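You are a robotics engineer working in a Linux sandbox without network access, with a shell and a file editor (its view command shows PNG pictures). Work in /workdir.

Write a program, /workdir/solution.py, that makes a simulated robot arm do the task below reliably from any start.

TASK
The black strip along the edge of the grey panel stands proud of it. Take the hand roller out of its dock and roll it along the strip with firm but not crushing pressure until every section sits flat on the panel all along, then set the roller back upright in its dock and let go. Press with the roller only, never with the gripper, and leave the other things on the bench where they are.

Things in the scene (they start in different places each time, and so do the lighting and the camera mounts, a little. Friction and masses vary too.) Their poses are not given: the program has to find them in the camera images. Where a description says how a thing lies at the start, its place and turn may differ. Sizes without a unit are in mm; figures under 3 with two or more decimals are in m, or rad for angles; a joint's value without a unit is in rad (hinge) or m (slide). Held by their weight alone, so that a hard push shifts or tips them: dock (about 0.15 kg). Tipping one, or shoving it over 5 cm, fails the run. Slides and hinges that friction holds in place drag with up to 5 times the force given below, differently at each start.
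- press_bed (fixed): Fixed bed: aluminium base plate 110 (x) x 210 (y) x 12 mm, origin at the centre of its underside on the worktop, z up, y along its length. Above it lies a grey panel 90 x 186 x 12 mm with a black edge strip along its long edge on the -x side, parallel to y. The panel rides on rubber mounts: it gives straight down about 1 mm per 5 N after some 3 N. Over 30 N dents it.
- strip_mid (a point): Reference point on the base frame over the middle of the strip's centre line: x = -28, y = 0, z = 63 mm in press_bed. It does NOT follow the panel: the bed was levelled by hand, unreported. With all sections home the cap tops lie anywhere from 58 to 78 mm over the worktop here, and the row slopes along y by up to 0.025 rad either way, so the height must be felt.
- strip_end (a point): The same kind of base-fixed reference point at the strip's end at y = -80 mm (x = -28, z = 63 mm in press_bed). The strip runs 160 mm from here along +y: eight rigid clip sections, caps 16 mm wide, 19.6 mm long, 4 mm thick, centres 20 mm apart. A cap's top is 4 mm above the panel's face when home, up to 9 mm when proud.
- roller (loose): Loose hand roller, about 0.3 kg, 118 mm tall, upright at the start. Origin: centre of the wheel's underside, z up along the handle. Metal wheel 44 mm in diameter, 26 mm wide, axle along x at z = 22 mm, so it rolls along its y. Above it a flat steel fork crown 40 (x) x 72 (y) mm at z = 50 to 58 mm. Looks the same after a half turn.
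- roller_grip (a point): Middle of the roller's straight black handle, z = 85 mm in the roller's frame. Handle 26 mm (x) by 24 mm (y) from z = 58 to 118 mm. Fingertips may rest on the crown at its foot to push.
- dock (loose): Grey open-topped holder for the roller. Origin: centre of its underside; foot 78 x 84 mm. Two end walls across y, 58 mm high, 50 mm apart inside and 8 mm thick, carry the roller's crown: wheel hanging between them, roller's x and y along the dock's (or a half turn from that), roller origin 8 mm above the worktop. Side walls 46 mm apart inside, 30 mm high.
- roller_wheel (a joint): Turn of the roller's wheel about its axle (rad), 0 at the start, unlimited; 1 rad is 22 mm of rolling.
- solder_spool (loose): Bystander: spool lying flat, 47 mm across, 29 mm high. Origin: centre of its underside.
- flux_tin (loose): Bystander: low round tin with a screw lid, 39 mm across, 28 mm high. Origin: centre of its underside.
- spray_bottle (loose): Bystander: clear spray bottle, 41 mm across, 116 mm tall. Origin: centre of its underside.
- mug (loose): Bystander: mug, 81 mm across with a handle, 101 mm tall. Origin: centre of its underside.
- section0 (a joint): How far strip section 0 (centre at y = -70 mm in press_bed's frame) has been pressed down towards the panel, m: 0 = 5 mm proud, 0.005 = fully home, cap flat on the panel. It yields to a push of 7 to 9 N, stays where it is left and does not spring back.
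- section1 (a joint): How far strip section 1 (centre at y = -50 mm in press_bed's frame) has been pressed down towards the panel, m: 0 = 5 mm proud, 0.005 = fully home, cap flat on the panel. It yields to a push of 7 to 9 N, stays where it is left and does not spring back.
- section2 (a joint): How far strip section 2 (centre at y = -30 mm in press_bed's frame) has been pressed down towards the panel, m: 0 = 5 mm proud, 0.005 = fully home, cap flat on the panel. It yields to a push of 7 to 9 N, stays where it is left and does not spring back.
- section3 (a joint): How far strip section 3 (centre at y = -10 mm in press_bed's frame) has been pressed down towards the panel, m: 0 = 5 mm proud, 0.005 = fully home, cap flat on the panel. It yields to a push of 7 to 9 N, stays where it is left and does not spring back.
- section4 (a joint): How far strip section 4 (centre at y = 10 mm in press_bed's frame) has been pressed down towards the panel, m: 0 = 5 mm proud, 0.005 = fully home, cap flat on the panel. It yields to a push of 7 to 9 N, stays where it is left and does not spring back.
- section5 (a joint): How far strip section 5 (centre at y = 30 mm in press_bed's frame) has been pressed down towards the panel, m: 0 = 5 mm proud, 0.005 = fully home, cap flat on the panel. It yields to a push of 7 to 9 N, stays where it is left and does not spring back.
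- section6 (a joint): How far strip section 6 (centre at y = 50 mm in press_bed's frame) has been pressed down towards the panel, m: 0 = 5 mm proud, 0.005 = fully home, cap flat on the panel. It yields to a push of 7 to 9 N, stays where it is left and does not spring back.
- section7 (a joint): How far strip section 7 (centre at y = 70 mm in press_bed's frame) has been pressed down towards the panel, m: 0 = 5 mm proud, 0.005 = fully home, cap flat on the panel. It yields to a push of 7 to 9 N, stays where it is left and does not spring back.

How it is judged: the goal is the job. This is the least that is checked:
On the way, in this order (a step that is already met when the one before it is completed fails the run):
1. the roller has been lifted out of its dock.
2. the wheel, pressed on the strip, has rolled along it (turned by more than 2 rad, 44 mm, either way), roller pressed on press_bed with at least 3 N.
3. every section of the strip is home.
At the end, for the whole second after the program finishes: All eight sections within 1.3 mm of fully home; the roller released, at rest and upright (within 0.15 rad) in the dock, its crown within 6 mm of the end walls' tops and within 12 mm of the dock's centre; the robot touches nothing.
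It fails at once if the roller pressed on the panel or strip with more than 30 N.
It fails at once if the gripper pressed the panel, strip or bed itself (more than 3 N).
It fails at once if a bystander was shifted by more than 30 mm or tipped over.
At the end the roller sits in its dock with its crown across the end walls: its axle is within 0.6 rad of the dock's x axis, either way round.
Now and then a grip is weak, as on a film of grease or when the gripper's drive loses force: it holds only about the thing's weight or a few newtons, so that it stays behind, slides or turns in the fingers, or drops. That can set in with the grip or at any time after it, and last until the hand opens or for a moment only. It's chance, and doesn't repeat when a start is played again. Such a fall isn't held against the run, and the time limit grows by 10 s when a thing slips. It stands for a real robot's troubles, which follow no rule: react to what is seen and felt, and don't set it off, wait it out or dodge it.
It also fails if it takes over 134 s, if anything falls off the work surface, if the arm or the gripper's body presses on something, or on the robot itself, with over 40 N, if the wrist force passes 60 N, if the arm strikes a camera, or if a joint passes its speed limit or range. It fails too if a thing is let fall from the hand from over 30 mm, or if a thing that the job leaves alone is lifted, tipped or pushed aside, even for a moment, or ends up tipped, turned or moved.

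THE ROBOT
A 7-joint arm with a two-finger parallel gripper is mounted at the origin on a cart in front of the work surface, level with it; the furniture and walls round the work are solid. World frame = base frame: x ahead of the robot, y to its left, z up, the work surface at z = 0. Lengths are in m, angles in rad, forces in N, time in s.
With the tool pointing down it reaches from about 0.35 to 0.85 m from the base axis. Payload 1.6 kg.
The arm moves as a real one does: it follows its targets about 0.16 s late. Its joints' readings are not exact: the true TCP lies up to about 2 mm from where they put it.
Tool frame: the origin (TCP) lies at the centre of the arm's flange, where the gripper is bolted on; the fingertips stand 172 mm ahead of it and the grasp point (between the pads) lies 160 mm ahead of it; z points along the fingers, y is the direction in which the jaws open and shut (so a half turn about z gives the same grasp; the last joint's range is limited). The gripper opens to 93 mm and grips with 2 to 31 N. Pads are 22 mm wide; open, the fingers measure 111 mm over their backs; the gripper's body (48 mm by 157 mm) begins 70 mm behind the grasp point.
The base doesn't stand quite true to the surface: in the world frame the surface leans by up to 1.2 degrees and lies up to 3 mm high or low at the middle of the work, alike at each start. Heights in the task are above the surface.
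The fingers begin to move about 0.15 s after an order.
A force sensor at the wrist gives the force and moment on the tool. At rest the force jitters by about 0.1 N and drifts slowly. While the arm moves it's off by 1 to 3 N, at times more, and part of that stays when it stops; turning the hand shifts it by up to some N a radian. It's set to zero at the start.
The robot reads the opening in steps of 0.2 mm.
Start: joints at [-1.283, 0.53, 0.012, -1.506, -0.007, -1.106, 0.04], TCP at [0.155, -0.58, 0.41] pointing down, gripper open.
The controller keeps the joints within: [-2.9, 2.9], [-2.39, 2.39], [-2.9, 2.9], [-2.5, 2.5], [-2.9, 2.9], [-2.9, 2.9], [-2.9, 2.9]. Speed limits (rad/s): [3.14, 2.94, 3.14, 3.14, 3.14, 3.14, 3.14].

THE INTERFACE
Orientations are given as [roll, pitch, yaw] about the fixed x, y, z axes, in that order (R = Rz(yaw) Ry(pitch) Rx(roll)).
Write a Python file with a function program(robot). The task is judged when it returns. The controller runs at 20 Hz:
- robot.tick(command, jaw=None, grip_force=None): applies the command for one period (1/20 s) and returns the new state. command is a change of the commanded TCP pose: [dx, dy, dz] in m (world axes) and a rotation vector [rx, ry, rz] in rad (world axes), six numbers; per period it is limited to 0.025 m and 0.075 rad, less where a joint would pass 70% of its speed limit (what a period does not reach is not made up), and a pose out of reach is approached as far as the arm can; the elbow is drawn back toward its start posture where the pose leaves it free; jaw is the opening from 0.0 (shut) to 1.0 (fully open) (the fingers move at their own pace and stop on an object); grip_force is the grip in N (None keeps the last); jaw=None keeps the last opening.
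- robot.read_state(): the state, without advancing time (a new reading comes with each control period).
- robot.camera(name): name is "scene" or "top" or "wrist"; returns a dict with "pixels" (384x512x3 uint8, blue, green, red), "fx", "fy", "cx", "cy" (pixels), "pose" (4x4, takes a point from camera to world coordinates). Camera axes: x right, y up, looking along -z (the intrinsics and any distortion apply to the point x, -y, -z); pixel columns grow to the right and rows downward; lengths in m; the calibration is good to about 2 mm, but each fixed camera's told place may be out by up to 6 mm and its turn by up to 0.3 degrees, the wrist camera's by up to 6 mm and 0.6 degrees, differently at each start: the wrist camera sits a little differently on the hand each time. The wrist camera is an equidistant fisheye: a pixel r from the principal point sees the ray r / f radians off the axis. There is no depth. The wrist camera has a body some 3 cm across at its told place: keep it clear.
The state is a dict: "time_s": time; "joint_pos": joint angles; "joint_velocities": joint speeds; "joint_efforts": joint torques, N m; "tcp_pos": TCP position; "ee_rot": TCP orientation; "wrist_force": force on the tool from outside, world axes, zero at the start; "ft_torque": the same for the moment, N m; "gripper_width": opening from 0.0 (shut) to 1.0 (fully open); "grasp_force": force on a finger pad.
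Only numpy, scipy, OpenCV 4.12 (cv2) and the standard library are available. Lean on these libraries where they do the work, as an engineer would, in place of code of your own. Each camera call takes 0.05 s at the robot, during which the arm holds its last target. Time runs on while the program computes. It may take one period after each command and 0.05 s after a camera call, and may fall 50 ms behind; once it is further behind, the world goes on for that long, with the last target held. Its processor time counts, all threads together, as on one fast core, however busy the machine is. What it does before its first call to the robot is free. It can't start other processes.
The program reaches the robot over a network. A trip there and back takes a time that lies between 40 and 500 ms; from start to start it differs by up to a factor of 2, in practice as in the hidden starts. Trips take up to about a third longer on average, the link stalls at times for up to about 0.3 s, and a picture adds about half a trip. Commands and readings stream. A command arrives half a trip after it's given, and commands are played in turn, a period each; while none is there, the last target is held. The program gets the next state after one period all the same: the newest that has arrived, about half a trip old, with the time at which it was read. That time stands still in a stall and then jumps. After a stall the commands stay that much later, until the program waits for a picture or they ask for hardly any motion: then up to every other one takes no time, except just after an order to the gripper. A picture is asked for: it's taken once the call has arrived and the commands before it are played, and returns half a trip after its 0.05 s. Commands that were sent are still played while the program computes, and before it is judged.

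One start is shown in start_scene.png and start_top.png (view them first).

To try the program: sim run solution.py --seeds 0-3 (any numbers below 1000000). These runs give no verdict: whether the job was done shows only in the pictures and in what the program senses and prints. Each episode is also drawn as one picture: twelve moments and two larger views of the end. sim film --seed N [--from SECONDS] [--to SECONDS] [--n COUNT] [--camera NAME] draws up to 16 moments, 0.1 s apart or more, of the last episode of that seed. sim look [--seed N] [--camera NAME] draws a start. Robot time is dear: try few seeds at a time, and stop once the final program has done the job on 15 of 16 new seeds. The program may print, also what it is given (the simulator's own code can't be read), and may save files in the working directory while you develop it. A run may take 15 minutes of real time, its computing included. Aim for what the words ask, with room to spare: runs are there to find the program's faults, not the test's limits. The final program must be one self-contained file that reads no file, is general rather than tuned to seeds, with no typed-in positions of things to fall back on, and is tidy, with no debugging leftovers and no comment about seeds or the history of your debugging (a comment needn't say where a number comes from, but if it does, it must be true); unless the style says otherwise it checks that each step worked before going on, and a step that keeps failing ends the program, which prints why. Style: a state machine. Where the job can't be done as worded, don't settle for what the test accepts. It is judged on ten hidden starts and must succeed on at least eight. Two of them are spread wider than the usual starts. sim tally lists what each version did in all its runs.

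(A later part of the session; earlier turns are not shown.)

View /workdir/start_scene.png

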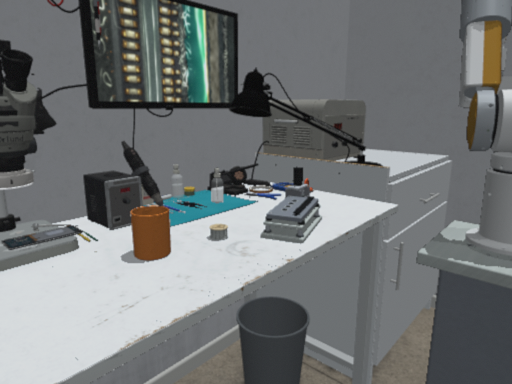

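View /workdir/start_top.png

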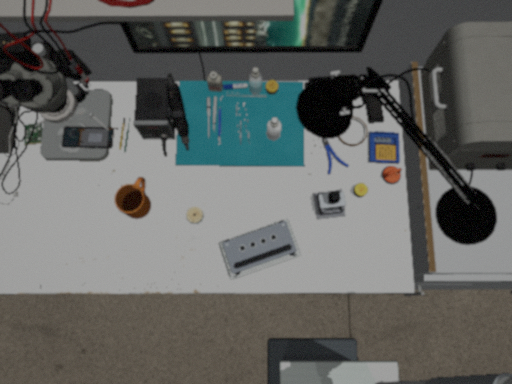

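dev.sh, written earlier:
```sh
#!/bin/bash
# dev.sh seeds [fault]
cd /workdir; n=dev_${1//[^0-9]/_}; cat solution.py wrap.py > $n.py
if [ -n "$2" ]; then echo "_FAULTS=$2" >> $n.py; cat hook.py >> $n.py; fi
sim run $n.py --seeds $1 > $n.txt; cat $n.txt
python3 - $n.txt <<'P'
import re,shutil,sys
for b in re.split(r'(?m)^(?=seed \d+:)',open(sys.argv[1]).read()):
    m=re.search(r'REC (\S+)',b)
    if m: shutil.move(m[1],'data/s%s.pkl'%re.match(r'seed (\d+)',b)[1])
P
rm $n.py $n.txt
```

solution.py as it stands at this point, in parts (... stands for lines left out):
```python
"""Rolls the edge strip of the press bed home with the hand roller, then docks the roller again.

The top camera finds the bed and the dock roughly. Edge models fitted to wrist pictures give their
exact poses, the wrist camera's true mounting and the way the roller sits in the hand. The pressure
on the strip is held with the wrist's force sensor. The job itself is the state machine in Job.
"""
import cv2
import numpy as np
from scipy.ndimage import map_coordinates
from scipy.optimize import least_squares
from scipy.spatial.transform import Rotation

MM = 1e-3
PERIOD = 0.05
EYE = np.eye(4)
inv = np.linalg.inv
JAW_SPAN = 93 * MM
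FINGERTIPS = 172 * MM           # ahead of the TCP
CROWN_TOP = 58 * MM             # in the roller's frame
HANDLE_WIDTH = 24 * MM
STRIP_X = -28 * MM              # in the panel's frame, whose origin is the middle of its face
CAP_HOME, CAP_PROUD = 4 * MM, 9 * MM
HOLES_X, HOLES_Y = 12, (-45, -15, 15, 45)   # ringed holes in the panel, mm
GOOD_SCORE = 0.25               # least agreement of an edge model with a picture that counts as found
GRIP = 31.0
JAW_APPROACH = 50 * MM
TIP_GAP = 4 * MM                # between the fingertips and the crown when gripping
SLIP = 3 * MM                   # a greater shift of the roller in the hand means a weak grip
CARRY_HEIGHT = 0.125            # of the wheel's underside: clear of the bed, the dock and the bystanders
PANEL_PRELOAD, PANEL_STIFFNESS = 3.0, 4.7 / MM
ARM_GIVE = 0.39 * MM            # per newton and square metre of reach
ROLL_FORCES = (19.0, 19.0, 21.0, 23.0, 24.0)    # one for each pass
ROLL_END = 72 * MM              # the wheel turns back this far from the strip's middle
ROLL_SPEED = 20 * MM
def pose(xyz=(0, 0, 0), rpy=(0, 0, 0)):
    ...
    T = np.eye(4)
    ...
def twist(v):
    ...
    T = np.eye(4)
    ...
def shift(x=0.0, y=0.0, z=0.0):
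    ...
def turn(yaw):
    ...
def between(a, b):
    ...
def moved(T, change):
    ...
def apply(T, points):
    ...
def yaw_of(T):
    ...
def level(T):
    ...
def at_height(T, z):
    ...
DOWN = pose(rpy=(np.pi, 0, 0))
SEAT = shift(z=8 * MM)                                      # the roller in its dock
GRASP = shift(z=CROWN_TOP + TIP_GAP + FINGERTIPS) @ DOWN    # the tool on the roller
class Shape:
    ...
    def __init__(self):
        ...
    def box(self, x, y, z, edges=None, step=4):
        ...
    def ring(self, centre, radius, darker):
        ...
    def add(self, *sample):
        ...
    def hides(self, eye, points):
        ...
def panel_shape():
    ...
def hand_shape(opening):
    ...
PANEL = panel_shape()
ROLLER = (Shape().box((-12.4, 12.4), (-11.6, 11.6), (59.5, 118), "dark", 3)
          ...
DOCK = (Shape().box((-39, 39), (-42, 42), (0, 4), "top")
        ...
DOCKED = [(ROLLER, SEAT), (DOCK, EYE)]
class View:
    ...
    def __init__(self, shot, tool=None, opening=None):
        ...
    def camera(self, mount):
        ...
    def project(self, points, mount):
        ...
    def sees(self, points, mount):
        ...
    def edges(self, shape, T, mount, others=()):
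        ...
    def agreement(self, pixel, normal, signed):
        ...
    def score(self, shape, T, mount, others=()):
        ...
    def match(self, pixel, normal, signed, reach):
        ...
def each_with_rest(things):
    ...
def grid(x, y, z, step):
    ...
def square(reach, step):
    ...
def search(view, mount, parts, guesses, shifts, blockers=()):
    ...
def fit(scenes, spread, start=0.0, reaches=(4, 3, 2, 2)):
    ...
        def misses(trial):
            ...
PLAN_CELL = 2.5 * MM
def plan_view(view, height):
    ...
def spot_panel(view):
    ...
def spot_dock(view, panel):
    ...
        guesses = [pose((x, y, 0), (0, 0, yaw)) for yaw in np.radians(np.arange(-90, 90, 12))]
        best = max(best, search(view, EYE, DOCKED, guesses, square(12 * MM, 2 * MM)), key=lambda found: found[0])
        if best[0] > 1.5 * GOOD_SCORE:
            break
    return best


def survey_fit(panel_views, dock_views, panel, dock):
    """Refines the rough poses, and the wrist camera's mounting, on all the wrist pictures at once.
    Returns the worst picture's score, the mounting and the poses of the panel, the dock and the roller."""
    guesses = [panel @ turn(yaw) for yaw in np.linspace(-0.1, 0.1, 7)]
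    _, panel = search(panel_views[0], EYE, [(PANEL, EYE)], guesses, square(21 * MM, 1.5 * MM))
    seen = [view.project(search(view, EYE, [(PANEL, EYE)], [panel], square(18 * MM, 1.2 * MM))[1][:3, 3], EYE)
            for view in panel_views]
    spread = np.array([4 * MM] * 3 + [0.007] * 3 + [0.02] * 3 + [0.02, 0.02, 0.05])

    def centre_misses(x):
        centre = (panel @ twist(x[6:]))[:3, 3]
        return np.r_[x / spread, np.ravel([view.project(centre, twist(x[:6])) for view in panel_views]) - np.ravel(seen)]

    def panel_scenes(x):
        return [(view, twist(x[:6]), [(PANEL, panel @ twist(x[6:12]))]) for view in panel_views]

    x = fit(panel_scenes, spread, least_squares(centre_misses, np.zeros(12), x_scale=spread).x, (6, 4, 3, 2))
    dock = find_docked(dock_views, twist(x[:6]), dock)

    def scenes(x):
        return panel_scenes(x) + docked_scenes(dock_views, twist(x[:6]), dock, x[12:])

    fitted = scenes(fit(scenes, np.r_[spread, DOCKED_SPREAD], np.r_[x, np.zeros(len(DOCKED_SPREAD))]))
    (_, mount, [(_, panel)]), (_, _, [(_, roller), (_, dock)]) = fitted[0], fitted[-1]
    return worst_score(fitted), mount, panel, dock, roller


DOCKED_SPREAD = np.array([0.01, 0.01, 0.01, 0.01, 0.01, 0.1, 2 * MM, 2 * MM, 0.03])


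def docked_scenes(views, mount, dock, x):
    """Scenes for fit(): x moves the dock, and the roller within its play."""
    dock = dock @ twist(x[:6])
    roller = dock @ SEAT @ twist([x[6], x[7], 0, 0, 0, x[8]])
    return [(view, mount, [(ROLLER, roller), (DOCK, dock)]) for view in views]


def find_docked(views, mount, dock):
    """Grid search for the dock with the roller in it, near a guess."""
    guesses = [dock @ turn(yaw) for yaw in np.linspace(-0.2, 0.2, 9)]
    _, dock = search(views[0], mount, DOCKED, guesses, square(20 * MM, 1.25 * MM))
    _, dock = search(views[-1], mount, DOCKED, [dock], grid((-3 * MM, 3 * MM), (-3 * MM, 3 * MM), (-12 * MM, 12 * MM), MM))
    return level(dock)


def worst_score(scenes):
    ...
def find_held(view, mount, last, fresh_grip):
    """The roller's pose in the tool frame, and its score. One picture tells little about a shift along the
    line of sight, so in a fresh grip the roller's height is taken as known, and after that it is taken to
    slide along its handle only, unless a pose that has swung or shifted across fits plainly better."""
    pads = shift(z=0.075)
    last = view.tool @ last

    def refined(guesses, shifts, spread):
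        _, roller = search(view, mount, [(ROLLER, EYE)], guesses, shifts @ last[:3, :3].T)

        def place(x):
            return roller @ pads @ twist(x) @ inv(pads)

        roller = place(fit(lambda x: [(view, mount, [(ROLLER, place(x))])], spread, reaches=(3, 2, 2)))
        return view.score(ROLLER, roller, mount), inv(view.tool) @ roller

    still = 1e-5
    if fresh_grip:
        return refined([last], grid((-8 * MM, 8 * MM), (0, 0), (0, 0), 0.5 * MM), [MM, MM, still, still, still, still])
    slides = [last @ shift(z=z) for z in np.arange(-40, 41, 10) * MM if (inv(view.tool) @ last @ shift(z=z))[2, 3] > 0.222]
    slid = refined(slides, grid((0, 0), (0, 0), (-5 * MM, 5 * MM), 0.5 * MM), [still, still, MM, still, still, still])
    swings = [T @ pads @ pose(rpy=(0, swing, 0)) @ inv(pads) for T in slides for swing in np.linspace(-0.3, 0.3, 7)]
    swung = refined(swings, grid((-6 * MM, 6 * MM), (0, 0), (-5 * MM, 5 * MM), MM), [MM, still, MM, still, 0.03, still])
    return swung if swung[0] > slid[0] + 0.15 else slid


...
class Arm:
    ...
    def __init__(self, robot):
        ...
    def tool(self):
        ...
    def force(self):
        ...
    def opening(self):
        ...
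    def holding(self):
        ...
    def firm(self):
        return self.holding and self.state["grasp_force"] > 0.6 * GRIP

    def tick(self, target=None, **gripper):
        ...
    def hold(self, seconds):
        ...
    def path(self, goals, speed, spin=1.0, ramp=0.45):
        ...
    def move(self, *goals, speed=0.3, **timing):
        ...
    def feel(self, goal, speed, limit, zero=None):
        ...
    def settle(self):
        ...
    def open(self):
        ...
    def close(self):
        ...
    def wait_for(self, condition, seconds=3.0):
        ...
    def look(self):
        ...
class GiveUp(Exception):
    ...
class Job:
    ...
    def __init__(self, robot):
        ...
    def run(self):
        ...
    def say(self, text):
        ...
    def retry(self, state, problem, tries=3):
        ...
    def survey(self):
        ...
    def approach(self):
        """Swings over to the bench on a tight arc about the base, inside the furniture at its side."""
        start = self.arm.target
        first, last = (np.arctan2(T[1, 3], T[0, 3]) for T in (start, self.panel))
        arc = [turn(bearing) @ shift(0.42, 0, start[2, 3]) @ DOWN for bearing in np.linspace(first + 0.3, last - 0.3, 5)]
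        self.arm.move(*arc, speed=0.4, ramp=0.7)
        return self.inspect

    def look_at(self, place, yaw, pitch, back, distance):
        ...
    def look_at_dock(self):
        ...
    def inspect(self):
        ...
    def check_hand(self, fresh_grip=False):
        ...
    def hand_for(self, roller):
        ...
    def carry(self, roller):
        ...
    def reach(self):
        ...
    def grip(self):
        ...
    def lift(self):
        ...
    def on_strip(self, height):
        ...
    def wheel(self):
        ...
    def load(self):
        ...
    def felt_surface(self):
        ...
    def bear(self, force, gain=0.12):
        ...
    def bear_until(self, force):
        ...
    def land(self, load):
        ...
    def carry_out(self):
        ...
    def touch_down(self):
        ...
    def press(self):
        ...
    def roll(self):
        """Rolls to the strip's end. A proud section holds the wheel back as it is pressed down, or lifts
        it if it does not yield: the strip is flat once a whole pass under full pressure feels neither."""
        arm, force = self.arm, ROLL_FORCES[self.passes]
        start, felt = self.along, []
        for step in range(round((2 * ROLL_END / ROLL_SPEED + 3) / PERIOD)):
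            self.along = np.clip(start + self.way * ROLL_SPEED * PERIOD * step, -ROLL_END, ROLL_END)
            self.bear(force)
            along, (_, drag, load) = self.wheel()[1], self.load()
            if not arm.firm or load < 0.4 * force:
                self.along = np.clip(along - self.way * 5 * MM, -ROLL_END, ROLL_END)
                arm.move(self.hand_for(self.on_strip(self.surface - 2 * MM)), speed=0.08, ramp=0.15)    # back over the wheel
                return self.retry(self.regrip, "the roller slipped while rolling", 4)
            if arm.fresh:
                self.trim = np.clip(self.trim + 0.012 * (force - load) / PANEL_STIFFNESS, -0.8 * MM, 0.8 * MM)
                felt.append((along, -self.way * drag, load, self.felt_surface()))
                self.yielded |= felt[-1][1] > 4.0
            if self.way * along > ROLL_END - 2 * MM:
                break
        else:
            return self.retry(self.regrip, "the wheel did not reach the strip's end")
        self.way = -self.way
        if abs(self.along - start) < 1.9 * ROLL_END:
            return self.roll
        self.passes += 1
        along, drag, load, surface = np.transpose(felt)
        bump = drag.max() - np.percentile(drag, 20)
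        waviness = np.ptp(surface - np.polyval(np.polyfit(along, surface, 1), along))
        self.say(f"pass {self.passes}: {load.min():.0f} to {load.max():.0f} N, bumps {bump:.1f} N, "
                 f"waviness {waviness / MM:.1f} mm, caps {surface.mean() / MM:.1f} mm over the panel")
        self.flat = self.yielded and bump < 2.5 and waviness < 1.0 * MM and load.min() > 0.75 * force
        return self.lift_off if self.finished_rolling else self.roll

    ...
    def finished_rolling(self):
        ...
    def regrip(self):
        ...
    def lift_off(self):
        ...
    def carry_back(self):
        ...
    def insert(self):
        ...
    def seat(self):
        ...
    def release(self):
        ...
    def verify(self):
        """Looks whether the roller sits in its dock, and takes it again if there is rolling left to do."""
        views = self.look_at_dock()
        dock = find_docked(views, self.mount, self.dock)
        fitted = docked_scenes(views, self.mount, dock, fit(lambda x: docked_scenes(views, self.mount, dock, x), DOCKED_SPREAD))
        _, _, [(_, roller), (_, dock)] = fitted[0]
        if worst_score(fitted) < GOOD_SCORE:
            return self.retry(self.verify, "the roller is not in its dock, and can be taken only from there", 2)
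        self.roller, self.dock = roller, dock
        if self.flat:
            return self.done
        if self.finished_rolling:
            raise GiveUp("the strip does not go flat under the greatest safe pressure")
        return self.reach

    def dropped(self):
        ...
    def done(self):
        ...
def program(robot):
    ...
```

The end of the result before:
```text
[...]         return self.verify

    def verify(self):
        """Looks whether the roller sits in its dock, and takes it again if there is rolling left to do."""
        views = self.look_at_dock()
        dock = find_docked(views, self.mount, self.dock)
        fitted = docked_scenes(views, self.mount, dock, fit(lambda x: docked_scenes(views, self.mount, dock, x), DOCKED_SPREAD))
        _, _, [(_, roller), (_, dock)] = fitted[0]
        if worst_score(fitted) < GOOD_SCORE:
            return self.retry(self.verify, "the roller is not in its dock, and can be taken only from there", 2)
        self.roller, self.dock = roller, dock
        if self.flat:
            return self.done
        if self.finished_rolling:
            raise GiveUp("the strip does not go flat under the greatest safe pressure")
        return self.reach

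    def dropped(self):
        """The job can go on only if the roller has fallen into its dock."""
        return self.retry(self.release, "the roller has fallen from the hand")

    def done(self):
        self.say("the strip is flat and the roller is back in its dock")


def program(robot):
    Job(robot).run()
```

```bash
cd /workdir; python3 - <<'E'
s=open('solution.py').read()
def sub(a,b):
    global s
    assert a in s,a
    s=s.replace(a,b)
sub('> 0.6 * GRIP','> 0.85 * GRIP')
sub('''    pads = shift(z=0.075)
    last = view.tool @ last
''','''    pads = shift(z=0.075)
    below_tips = last[2, 3] - CROWN_TOP - FINGERTIPS
    last = view.tool @ last
''')
sub('''    slides = [last @ shift(z=z) for z in np.arange(-40, 41, 10) * MM if (inv(view.tool) @ last @ shift(z=z))[2, 3] > 0.222]
''','''    slides = [last @ shift(z=below_tips - gap) for gap in np.arange(2, 53, 10) * MM]
''')
sub("    still = 1e-5\n","    still = 1e-5        # a spread that keeps a parameter where it is\n")
sub('''        fitted = docked_scenes(views, self.mount, dock, fit(lambda x: docked_scenes(views, self.mount, dock, x), DOCKED_SPREAD))
''','''        scenes = partial(docked_scenes, views, self.mount, dock)
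        fitted = scenes(fit(scenes, DOCKED_SPREAD))
''')
sub('import cv2\n','from functools import partial\n\nimport cv2\n')
sub('''                self.along = np.clip(along - self.way * 5 * MM, -ROLL_END, ROLL_END)
                arm.move(self.hand_for(self.on_strip(self.surface - 2 * MM)), speed=0.08, ramp=0.15)    # back over the wheel
''','''                self.along = np.clip(along - self.way * 5 * MM, -ROLL_END, ROLL_END)    # back over the wheel
                arm.move(self.hand_for(self.on_strip(self.surface - 2 * MM)), speed=0.08, ramp=0.15)
''')
sub("                self.yielded |= felt[-1][1] > 4.0","                self.yielded |= -self.way * drag > 4.0")
sub('''        arc = [turn(bearing) @ shift(0.42, 0, start[2, 3]) @ DOWN for bearing in np.linspace(first + 0.3, last - 0.3, 5)]
        self.arm.move(*arc, speed=0.4, ramp=0.7)''','''        bearings = np.linspace(first + 0.3, last - 0.3, 5)
        self.arm.move(*[turn(bearing) @ shift(0.42, 0, start[2, 3]) @ DOWN for bearing in bearings], speed=0.4, ramp=0.7)''')
sub('''    _, dock = search(views[-1], mount, DOCKED, [dock], grid((-3 * MM, 3 * MM), (-3 * MM, 3 * MM), (-12 * MM, 12 * MM), MM))''','''    _, dock = search(views[-1], mount, DOCKED, [dock], grid((-3, 3), (-3, 3), (-12, 12), 1) * MM)''')
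sub("grid((-8 * MM, 8 * MM), (0, 0), (0, 0), 0.5 * MM)","grid((-8, 8), (0, 0), (0, 0), 0.5) * MM")
sub("grid((0, 0), (0, 0), (-5 * MM, 5 * MM), 0.5 * MM)","grid((0, 0), (0, 0), (-5, 5), 0.5) * MM")
sub("grid((-6 * MM, 6 * MM), (0, 0), (-5 * MM, 5 * MM), MM)","grid((-6, 6), (0, 0), (-5, 5), 1) * MM")
sub("        return np.r_[x / spread, np.ravel([view.project(centre, twist(x[:6])) for view in panel_views]) - np.ravel(seen)]",
"        pixels = np.array([view.project(centre, twist(x[:6])) for view in panel_views])\n        return np.r_[x / spread, np.ravel(pixels - seen)]")
sub("    spread = np.array([4 * MM] * 3 + [0.007] * 3 + [0.02] * 3 + [0.02, 0.02, 0.05])\n","    spread = np.r_[MOUNT_SPREAD, PANEL_SPREAD]\n")
sub('''DOCKED_SPREAD = np.array([0.01, 0.01, 0.01, 0.01, 0.01, 0.1, 2 * MM, 2 * MM, 0.03])


''','')
sub("def survey_fit(",'''# How far a fit may be expected to move things: shifts, then turns; for the docked roller also its play.
MOUNT_SPREAD = (4 * MM, 4 * MM, 4 * MM, 0.007, 0.007, 0.007)
PANEL_SPREAD = (0.02, 0.02, 0.02, 0.02, 0.02, 0.05)
DOCKED_SPREAD = (0.01, 0.01, 0.01, 0.01, 0.01, 0.1, 2 * MM, 2 * MM, 0.03)


def survey_fit(''')
open('solution.py','w').write(s)
E
sed -n 322,575p solution.py; awk 'length>122{print FILENAME": "FNR}' solution.py
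cat >> wrap.py <<'E'
_fh=find_held
def find_held(*a):
    s,T=_fh(*a); print('      held %.2f'%s,np.round(between(EYE,GRASP@T)*1e3,1)[[0,2,4]]); return s,T
E
./dev.sh 17 "[('lift',1,'loose'),('touch_down',1,'loose'),('roll',50,'weak'),('insert',1,'loose')]" > o1.txt &
./dev.sh 18 "[('grip',12,'weak'),('lift_off',3,'loose')]" > o2.txt & wait; cat o[12].txt
```

```text
def plan_view(view, height):
    """A fixed camera's picture resampled on a level grid over the arm's reach; also the grid's points."""
    x, y = np.meshgrid(np.arange(0.25, 0.80, PLAN_CELL), np.arange(-0.35, 0.80, PLAN_CELL), indexing="ij")
    points = np.dstack([x, y, np.full_like(x, height)])
    pixel = view.project(points, EYE).astype(np.float32)
    return cv2.remap(view.tone, pixel, None, cv2.INTER_LINEAR, borderValue=float(view.tone.mean())), points


def spot_panel(view):
    """Rough pose of the panel, from the pattern of its strip and holes. Returns a score and the pose."""
    tone, points = plan_view(view, 0.066)
    rows, cols = 17, 35
    x, y = np.mgrid[-rows:rows + 1, -cols:cols + 1] * PLAN_CELL / MM
    dark = (np.abs(x - STRIP_X / MM) < 8) & (np.abs(y) < 80)
    for hole in HOLES_Y:
        dark |= np.hypot(x - HOLES_X, y - hole) < 5
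    pattern = cv2.GaussianBlur(1 - dark.astype(np.float32), (0, 0), 0.8)
    size = np.array(tone.shape[::-1])
    best = (0.0, EYE)
    for degrees in range(0, 360, 6):
        M = cv2.getRotationMatrix2D(tuple(size / 2), degrees, 1)
        canvas = np.abs(M[:, :2]) @ size
        M[:, 2] += (canvas - size) / 2
        turned = cv2.warpAffine(tone, M, canvas.astype(int), borderValue=float(tone.mean()))
        _, score, _, (col, row) = cv2.minMaxLoc(cv2.matchTemplate(turned, pattern, cv2.TM_CCOEFF_NORMED))
        if score > best[0]:
            col, row = cv2.invertAffineTransform(M) @ [col + cols, row + rows, 1] * PLAN_CELL
            best = (score, pose(points[0, 0] + [row, col, 0], (0, 0, -np.radians(degrees))))
    return best


def spot_dock(view, panel):
    """Rough pose of the dock with the roller in it: the darkest spots off the panel are tried as
    the roller's handle. Returns a score and the pose."""
    tone, points = plan_view(view, 0.11)
    spots = cv2.GaussianBlur(tone, (0, 0), 12) - cv2.GaussianBlur(tone, (0, 0), 4)
    off_panel = (np.abs(apply(inv(panel), points))[..., :2] > [0.055, 0.105]).any(-1)
    peak = (spots == cv2.dilate(spots, np.ones((17, 17)))) & off_panel
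    best = (0.0, EYE)
    for x, y, _ in points[peak][np.argsort(-spots[peak])[:24]]:
        guesses = [pose((x, y, 0), (0, 0, yaw)) for yaw in np.radians(np.arange(-90, 90, 12))]
        best = max(best, search(view, EYE, DOCKED, guesses, square(12 * MM, 2 * MM)), key=lambda found: found[0])
        if best[0] > 1.5 * GOOD_SCORE:
            break
    return best


# How far a fit may be expected to move things: shifts, then turns; for the docked roller also its play.
MOUNT_SPREAD = (4 * MM, 4 * MM, 4 * MM, 0.007, 0.007, 0.007)
PANEL_SPREAD = (0.02, 0.02, 0.02, 0.02, 0.02, 0.05)
DOCKED_SPREAD = (0.01, 0.01, 0.01, 0.01, 0.01, 0.1, 2 * MM, 2 * MM, 0.03)


def survey_fit(panel_views, dock_views, panel, dock):
    """Refines the rough poses, and the wrist camera's mounting, on all the wrist pictures at once.
    Returns the worst picture's score, the mounting and the poses of the panel, the dock and the roller."""
    guesses = [panel @ turn(yaw) for yaw in np.linspace(-0.1, 0.1, 7)]
    _, panel = search(panel_views[0], EYE, [(PANEL, EYE)], guesses, square(21 * MM, 1.5 * MM))
    seen = [view.project(search(view, EYE, [(PANEL, EYE)], [panel], square(18 * MM, 1.2 * MM))[1][:3, 3], EYE)
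            for view in panel_views]
    spread = np.r_[MOUNT_SPREAD, PANEL_SPREAD]

    def centre_misses(x):
        centre = (panel @ twist(x[6:]))[:3, 3]
        pixels = np.array([view.project(centre, twist(x[:6])) for view in panel_views])
        return np.r_[x / spread, np.ravel(pixels - seen)]

    def panel_scenes(x):
        return [(view, twist(x[:6]), [(PANEL, panel @ twist(x[6:12]))]) for view in panel_views]

    x = fit(panel_scenes, spread, least_squares(centre_misses, np.zeros(12), x_scale=spread).x, (6, 4, 3, 2))
    dock = find_docked(dock_views, twist(x[:6]), dock)

    def scenes(x):
        return panel_scenes(x) + docked_scenes(dock_views, twist(x[:6]), dock, x[12:])

    fitted = scenes(fit(scenes, np.r_[spread, DOCKED_SPREAD], np.r_[x, np.zeros(len(DOCKED_SPREAD))]))
    (_, mount, [(_, panel)]), (_, _, [(_, roller), (_, dock)]) = fitted[0], fitted[-1]
    return worst_score(fitted), mount, panel, dock, roller


def docked_scenes(views, mount, dock, x):
    """Scenes for fit(): x moves the dock, and the roller within its play."""
    dock = dock @ twist(x[:6])
    roller = dock @ SEAT @ twist([x[6], x[7], 0, 0, 0, x[8]])
    return [(view, mount, [(ROLLER, roller), (DOCK, dock)]) for view in views]


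def find_docked(views, mount, dock):
    """Grid search for the dock with the roller in it, near a guess."""
    guesses = [dock @ turn(yaw) for yaw in np.linspace(-0.2, 0.2, 9)]
    _, dock = search(views[0], mount, DOCKED, guesses, square(20 * MM, 1.25 * MM))
    _, dock = search(views[-1], mount, DOCKED, [dock], grid((-3, 3), (-3, 3), (-12, 12), 1) * MM)
    return level(dock)


def worst_score(scenes):
    return min(view.score(shape, T, mount, others) for view, mount, things in scenes
               for shape, T, others in each_with_rest(things))


def find_held(view, mount, last, fresh_grip):
    """The roller's pose in the tool frame, and its score. One picture tells little about a shift along the
    line of sight, so in a fresh grip the roller's height is taken as known, and after that it is taken to
    slide along its handle only, unless a pose that has swung or shifted across fits plainly better."""
    pads = shift(z=0.075)
    below_tips = last[2, 3] - CROWN_TOP - FINGERTIPS
    last = view.tool @ last

    def refined(guesses, shifts, spread):
        _, roller = search(view, mount, [(ROLLER, EYE)], guesses, shifts @ last[:3, :3].T)

        def place(x):
            return roller @ pads @ twist(x) @ inv(pads)

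        roller = place(fit(lambda x: [(view, mount, [(ROLLER, place(x))])], spread, reaches=(3, 2, 2)))
        return view.score(ROLLER, roller, mount), inv(view.tool) @ roller

    still = 1e-5        # a spread that keeps a parameter where it is
    if fresh_grip:
        return refined([last], grid((-8, 8), (0, 0), (0, 0), 0.5) * MM, [MM, MM, still, still, still, still])
    slides = [last @ shift(z=below_tips - gap) for gap in np.arange(2, 53, 10) * MM]
    slid = refined(slides, grid((0, 0), (0, 0), (-5, 5), 0.5) * MM, [still, still, MM, still, still, still])
    swings = [T @ pads @ pose(rpy=(0, swing, 0)) @ inv(pads) for T in slides for swing in np.linspace(-0.3, 0.3, 7)]
    swung = refined(swings, grid((-6, 6), (0, 0), (-5, 5), 1) * MM, [MM, still, MM, still, 0.03, still])
    return swung if swung[0] > slid[0] + 0.15 else slid


# ---------------------------------------------------------------- the arm

class Arm:
    """Keeps track of the commanded pose and moves it smoothly."""

    def __init__(self, robot):
        self.robot = robot
        self.state = robot.read_state()
        self.fresh = True       # whether the state is a new reading
        self.target = self.tool

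    @property
    def tool(self):
        return pose(self.state["tcp_pos"], self.state["ee_rot"])

    @property
    def force(self):
        return np.array(self.state["wrist_force"])

    @property
    def opening(self):
        return self.state["gripper_width"] * JAW_SPAN

    @property
    def holding(self):
        return abs(self.opening - HANDLE_WIDTH) < 5 * MM

    @property
    def firm(self):
        return self.holding and self.state["grasp_force"] > 0.85 * GRIP

    def tick(self, target=None, **gripper):
        target = self.target if target is None else target
        state = self.robot.tick(between(self.target, target), **gripper)
        self.fresh = state["time_s"] > self.state["time_s"]
        self.state, self.target = state, target

    def hold(self, seconds):
        for _ in range(round(seconds / PERIOD)):
            self.tick()

    def path(self, goals, speed, spin=1.0, ramp=0.45):
        """Poses, a period apart, through the goals; a running mean rounds the corners and the ends."""
        origin = self.target
        knots = np.array([between(origin, T) for T in (origin, *goals)])
        legs = np.diff(knots, axis=0)
        durations = np.maximum(np.linalg.norm(legs[:, :3], axis=1) / speed, np.linalg.norm(legs[:, 3:], axis=1) / spin)
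        times = np.r_[0, np.cumsum(durations + 1e-6)]
        window = np.hanning(round(ramp / PERIOD) + 2)[1:-1]
        ticks = np.arange(2 - len(window), times[-1] / PERIOD + len(window) + 1) * PERIOD
        changes = [np.convolve(np.interp(ticks, times, k), window / window.sum(), "valid") for k in knots.T]
        return [moved(origin, change) for change in np.transpose(changes)]

    def move(self, *goals, speed=0.3, **timing):
        for target in self.path(goals, speed, **timing):
            self.tick(target)

    def feel(self, goal, speed, limit, zero=None):
        """Moves down to the goal until the upward force exceeds zero (by default the present force) by the
        limit, and then returns to where that happened. Returns whether it did."""
        zero = self.force if zero is None else zero
        targets = self.path([goal], speed, ramp=0.2)
        for step in range(len(targets) + 25):
            self.tick(targets[min(step, len(targets) - 1)])
            if self.force[2] - zero[2] > limit:
                self.tick(at_height(self.target, self.tool[2, 3]))
                self.hold(0.5)
                return True
            if step >= len(targets) and self.tool[2, 3] - goal[2, 3] < 0.5 * MM:
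                break
        return False

    def settle(self):
        """Waits until the readings show the hand on its target; returns whether they do."""
        arrived = self.wait_for(lambda: np.linalg.norm(between(self.tool, self.target)[:3]) < 1.5 * MM)
        self.hold(0.2)
        return arrived

    def open(self):
        self.tick(jaw=JAW_APPROACH / JAW_SPAN, grip_force=GRIP)
        return self.wait_for(lambda: self.opening > JAW_APPROACH - 3 * MM)

    def close(self):
        """Closes the jaws; returns whether they grip the handle firmly."""
        self.tick(jaw=0.0, grip_force=GRIP)
        return self.wait_for(lambda: self.firm, 2.5)

    def wait_for(self, condition, seconds=3.0):
        for _ in range(round(seconds / PERIOD)):
            self.tick()
            if condition():
                return True
        return False

    def look(self):
        """A wrist picture, taken once the arm has caught up with its target."""
        self.hold(0.3)
        shot = self.robot.camera("wrist")
        self.state = self.robot.read_state()
        return View(shot, self.tool, self.opening)


# ---------------------------------------------------------------- the job

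class GiveUp(Exception):
    """A step has failed for good."""


class Job:
    """Each state is a method that does one step, checks it and returns the next state."""

    def __init__(self, robot):
        self.robot = robot
        self.arm = Arm(robot)
        self.failures = {}
        self.mount = EYE
        self.panel = self.dock = self.roller = None     # poses in the world; the roller's when docked
        self.in_hand = inv(GRASP)                       # the roller's pose in the tool frame
        self.view = None                                # the latest picture of it there
        self.along = 0.0                                # the wheel's place along the strip
        self.way = 1.0                                  # its direction of travel
        self.trim = 0.0                                 # extra depth that the arm's give calls for
        self.surface = 0.0                              # height of the unloaded caps over the panel's face
        self.tare = np.zeros(3)
        self.passes = 0
        self.yielded = False                            # whether sections have been felt to give way
seed 17: ran (89.47 s, 0.86 s of it while the program computed)
  peaks (forces smoothed over 0.04 s; joint_speed as a share of its limit): {'wrist_N': 19.04, 'joint_speed': 0.49}
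  printed:
       0.0 s  survey
       0.0 s  approach
       3.1 s  inspect
      14.3 s  reach
      18.8 s  grip
          held 0.52 [ 0.4 -0.   0. ]
      20.6 s  lift
       [fault on] loose
          held 0.54 [  0.4 -15.4   0. ]
       [fault off]
      23.9 s  the roller slipped as it was lifted
      23.9 s  reach
      27.1 s  grip
          held 0.49 [ 0.4 -0.   0. ]
      28.8 s  lift
          held 0.51 [0.4 0.1 0. ]
      30.8 s  carry_out
      32.7 s  touch_down
       [fault on] loose
          held 0.55 [  0.4 -28.4   0. ]
      34.4 s  the roller slipped on its way to the strip
      34.4 s  regrip
       [fault off]
          held 0.55 [-0.5  4.  -0. ]
      48.0 s  press
      48.5 s  roll
       [fault on] weak
      51.9 s  the roller slipped while rolling
      51.9 s  regrip
       [fault off]
          held 0.57 [-1.  4. -0.]
      55.5 s  press
      56.1 s  roll
      62.2 s  roll
      70.1 s  pass 1: 19 to 21 N, bumps 0.8 N, waviness 0.3 mm, caps 4.0 mm over the panel
      70.1 s  lift_off
          held 0.56 [-1.   3.8 -0. ]
          held 0.55 [-1.   3.9 -0. ]
      73.0 s  carry_back
      74.8 s  insert
       [fault on] loose
          held 0.50 [ -1.  -41.8   0. ]
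      76.6 s  seat
      82.5 s  release
       [fault off]
      84.4 s  verify
      87.8 s  done
      87.8 s  the strip is flat and the roller is back in its dock
    REC /workdir/data/r200515533920.pkl
seed 17 drawn, picture: /workdir/pics/film_36_17.png
1 run
seed 18: ran (56.18 s, 0.47 s of it while the program computed)
  peaks (forces smoothed over 0.04 s; joint_speed as a share of its limit): {'wrist_N': 19.02, 'joint_speed': 0.54}
  printed:
       0.0 s  survey
       0.0 s  approach
       2.9 s  inspect
      13.1 s  reach
      17.0 s  grip
       [fault on] weak
          held 0.44 [-0.7 -0.   0. ]
       [fault off]
      19.0 s  the grip is weak
      19.0 s  grip
          held 0.47 [-0.6 -0.   0. ]
      20.4 s  lift
          held 0.50 [-0.6 -0.4  0. ]
      22.2 s  carry_out
      24.0 s  touch_down
          held 0.52 [-0.6 -0.9  0. ]
      28.1 s  press
      29.4 s  roll
      37.1 s  pass 1: 15 to 20 N, bumps 8.9 N, waviness 0.4 mm, caps 2.9 mm over the panel
      37.1 s  roll
      44.9 s  pass 2: 18 to 20 N, bumps 0.9 N, waviness 0.3 mm, caps 2.7 mm over the panel
      44.9 s  lift_off
       [fault on] loose
          held 0.53 [-0.6  1.7  0. ]
          held -0.07 [-0.6  2.8  0. ]
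      47.4 s  the roller slipped on the strip
      47.4 s  regrip
      51.9 s  the fingertips did not find the crown
      51.9 s  regrip
      53.2 s  the fingertips did not find the crown
      53.2 s  regrip
      54.6 s  giving up: the fingertips did not find the crown
    REC /workdir/data/r114832105407.pkl
seed 18 drawn, picture: /workdir/pics/film_37_18.png
1 run
```

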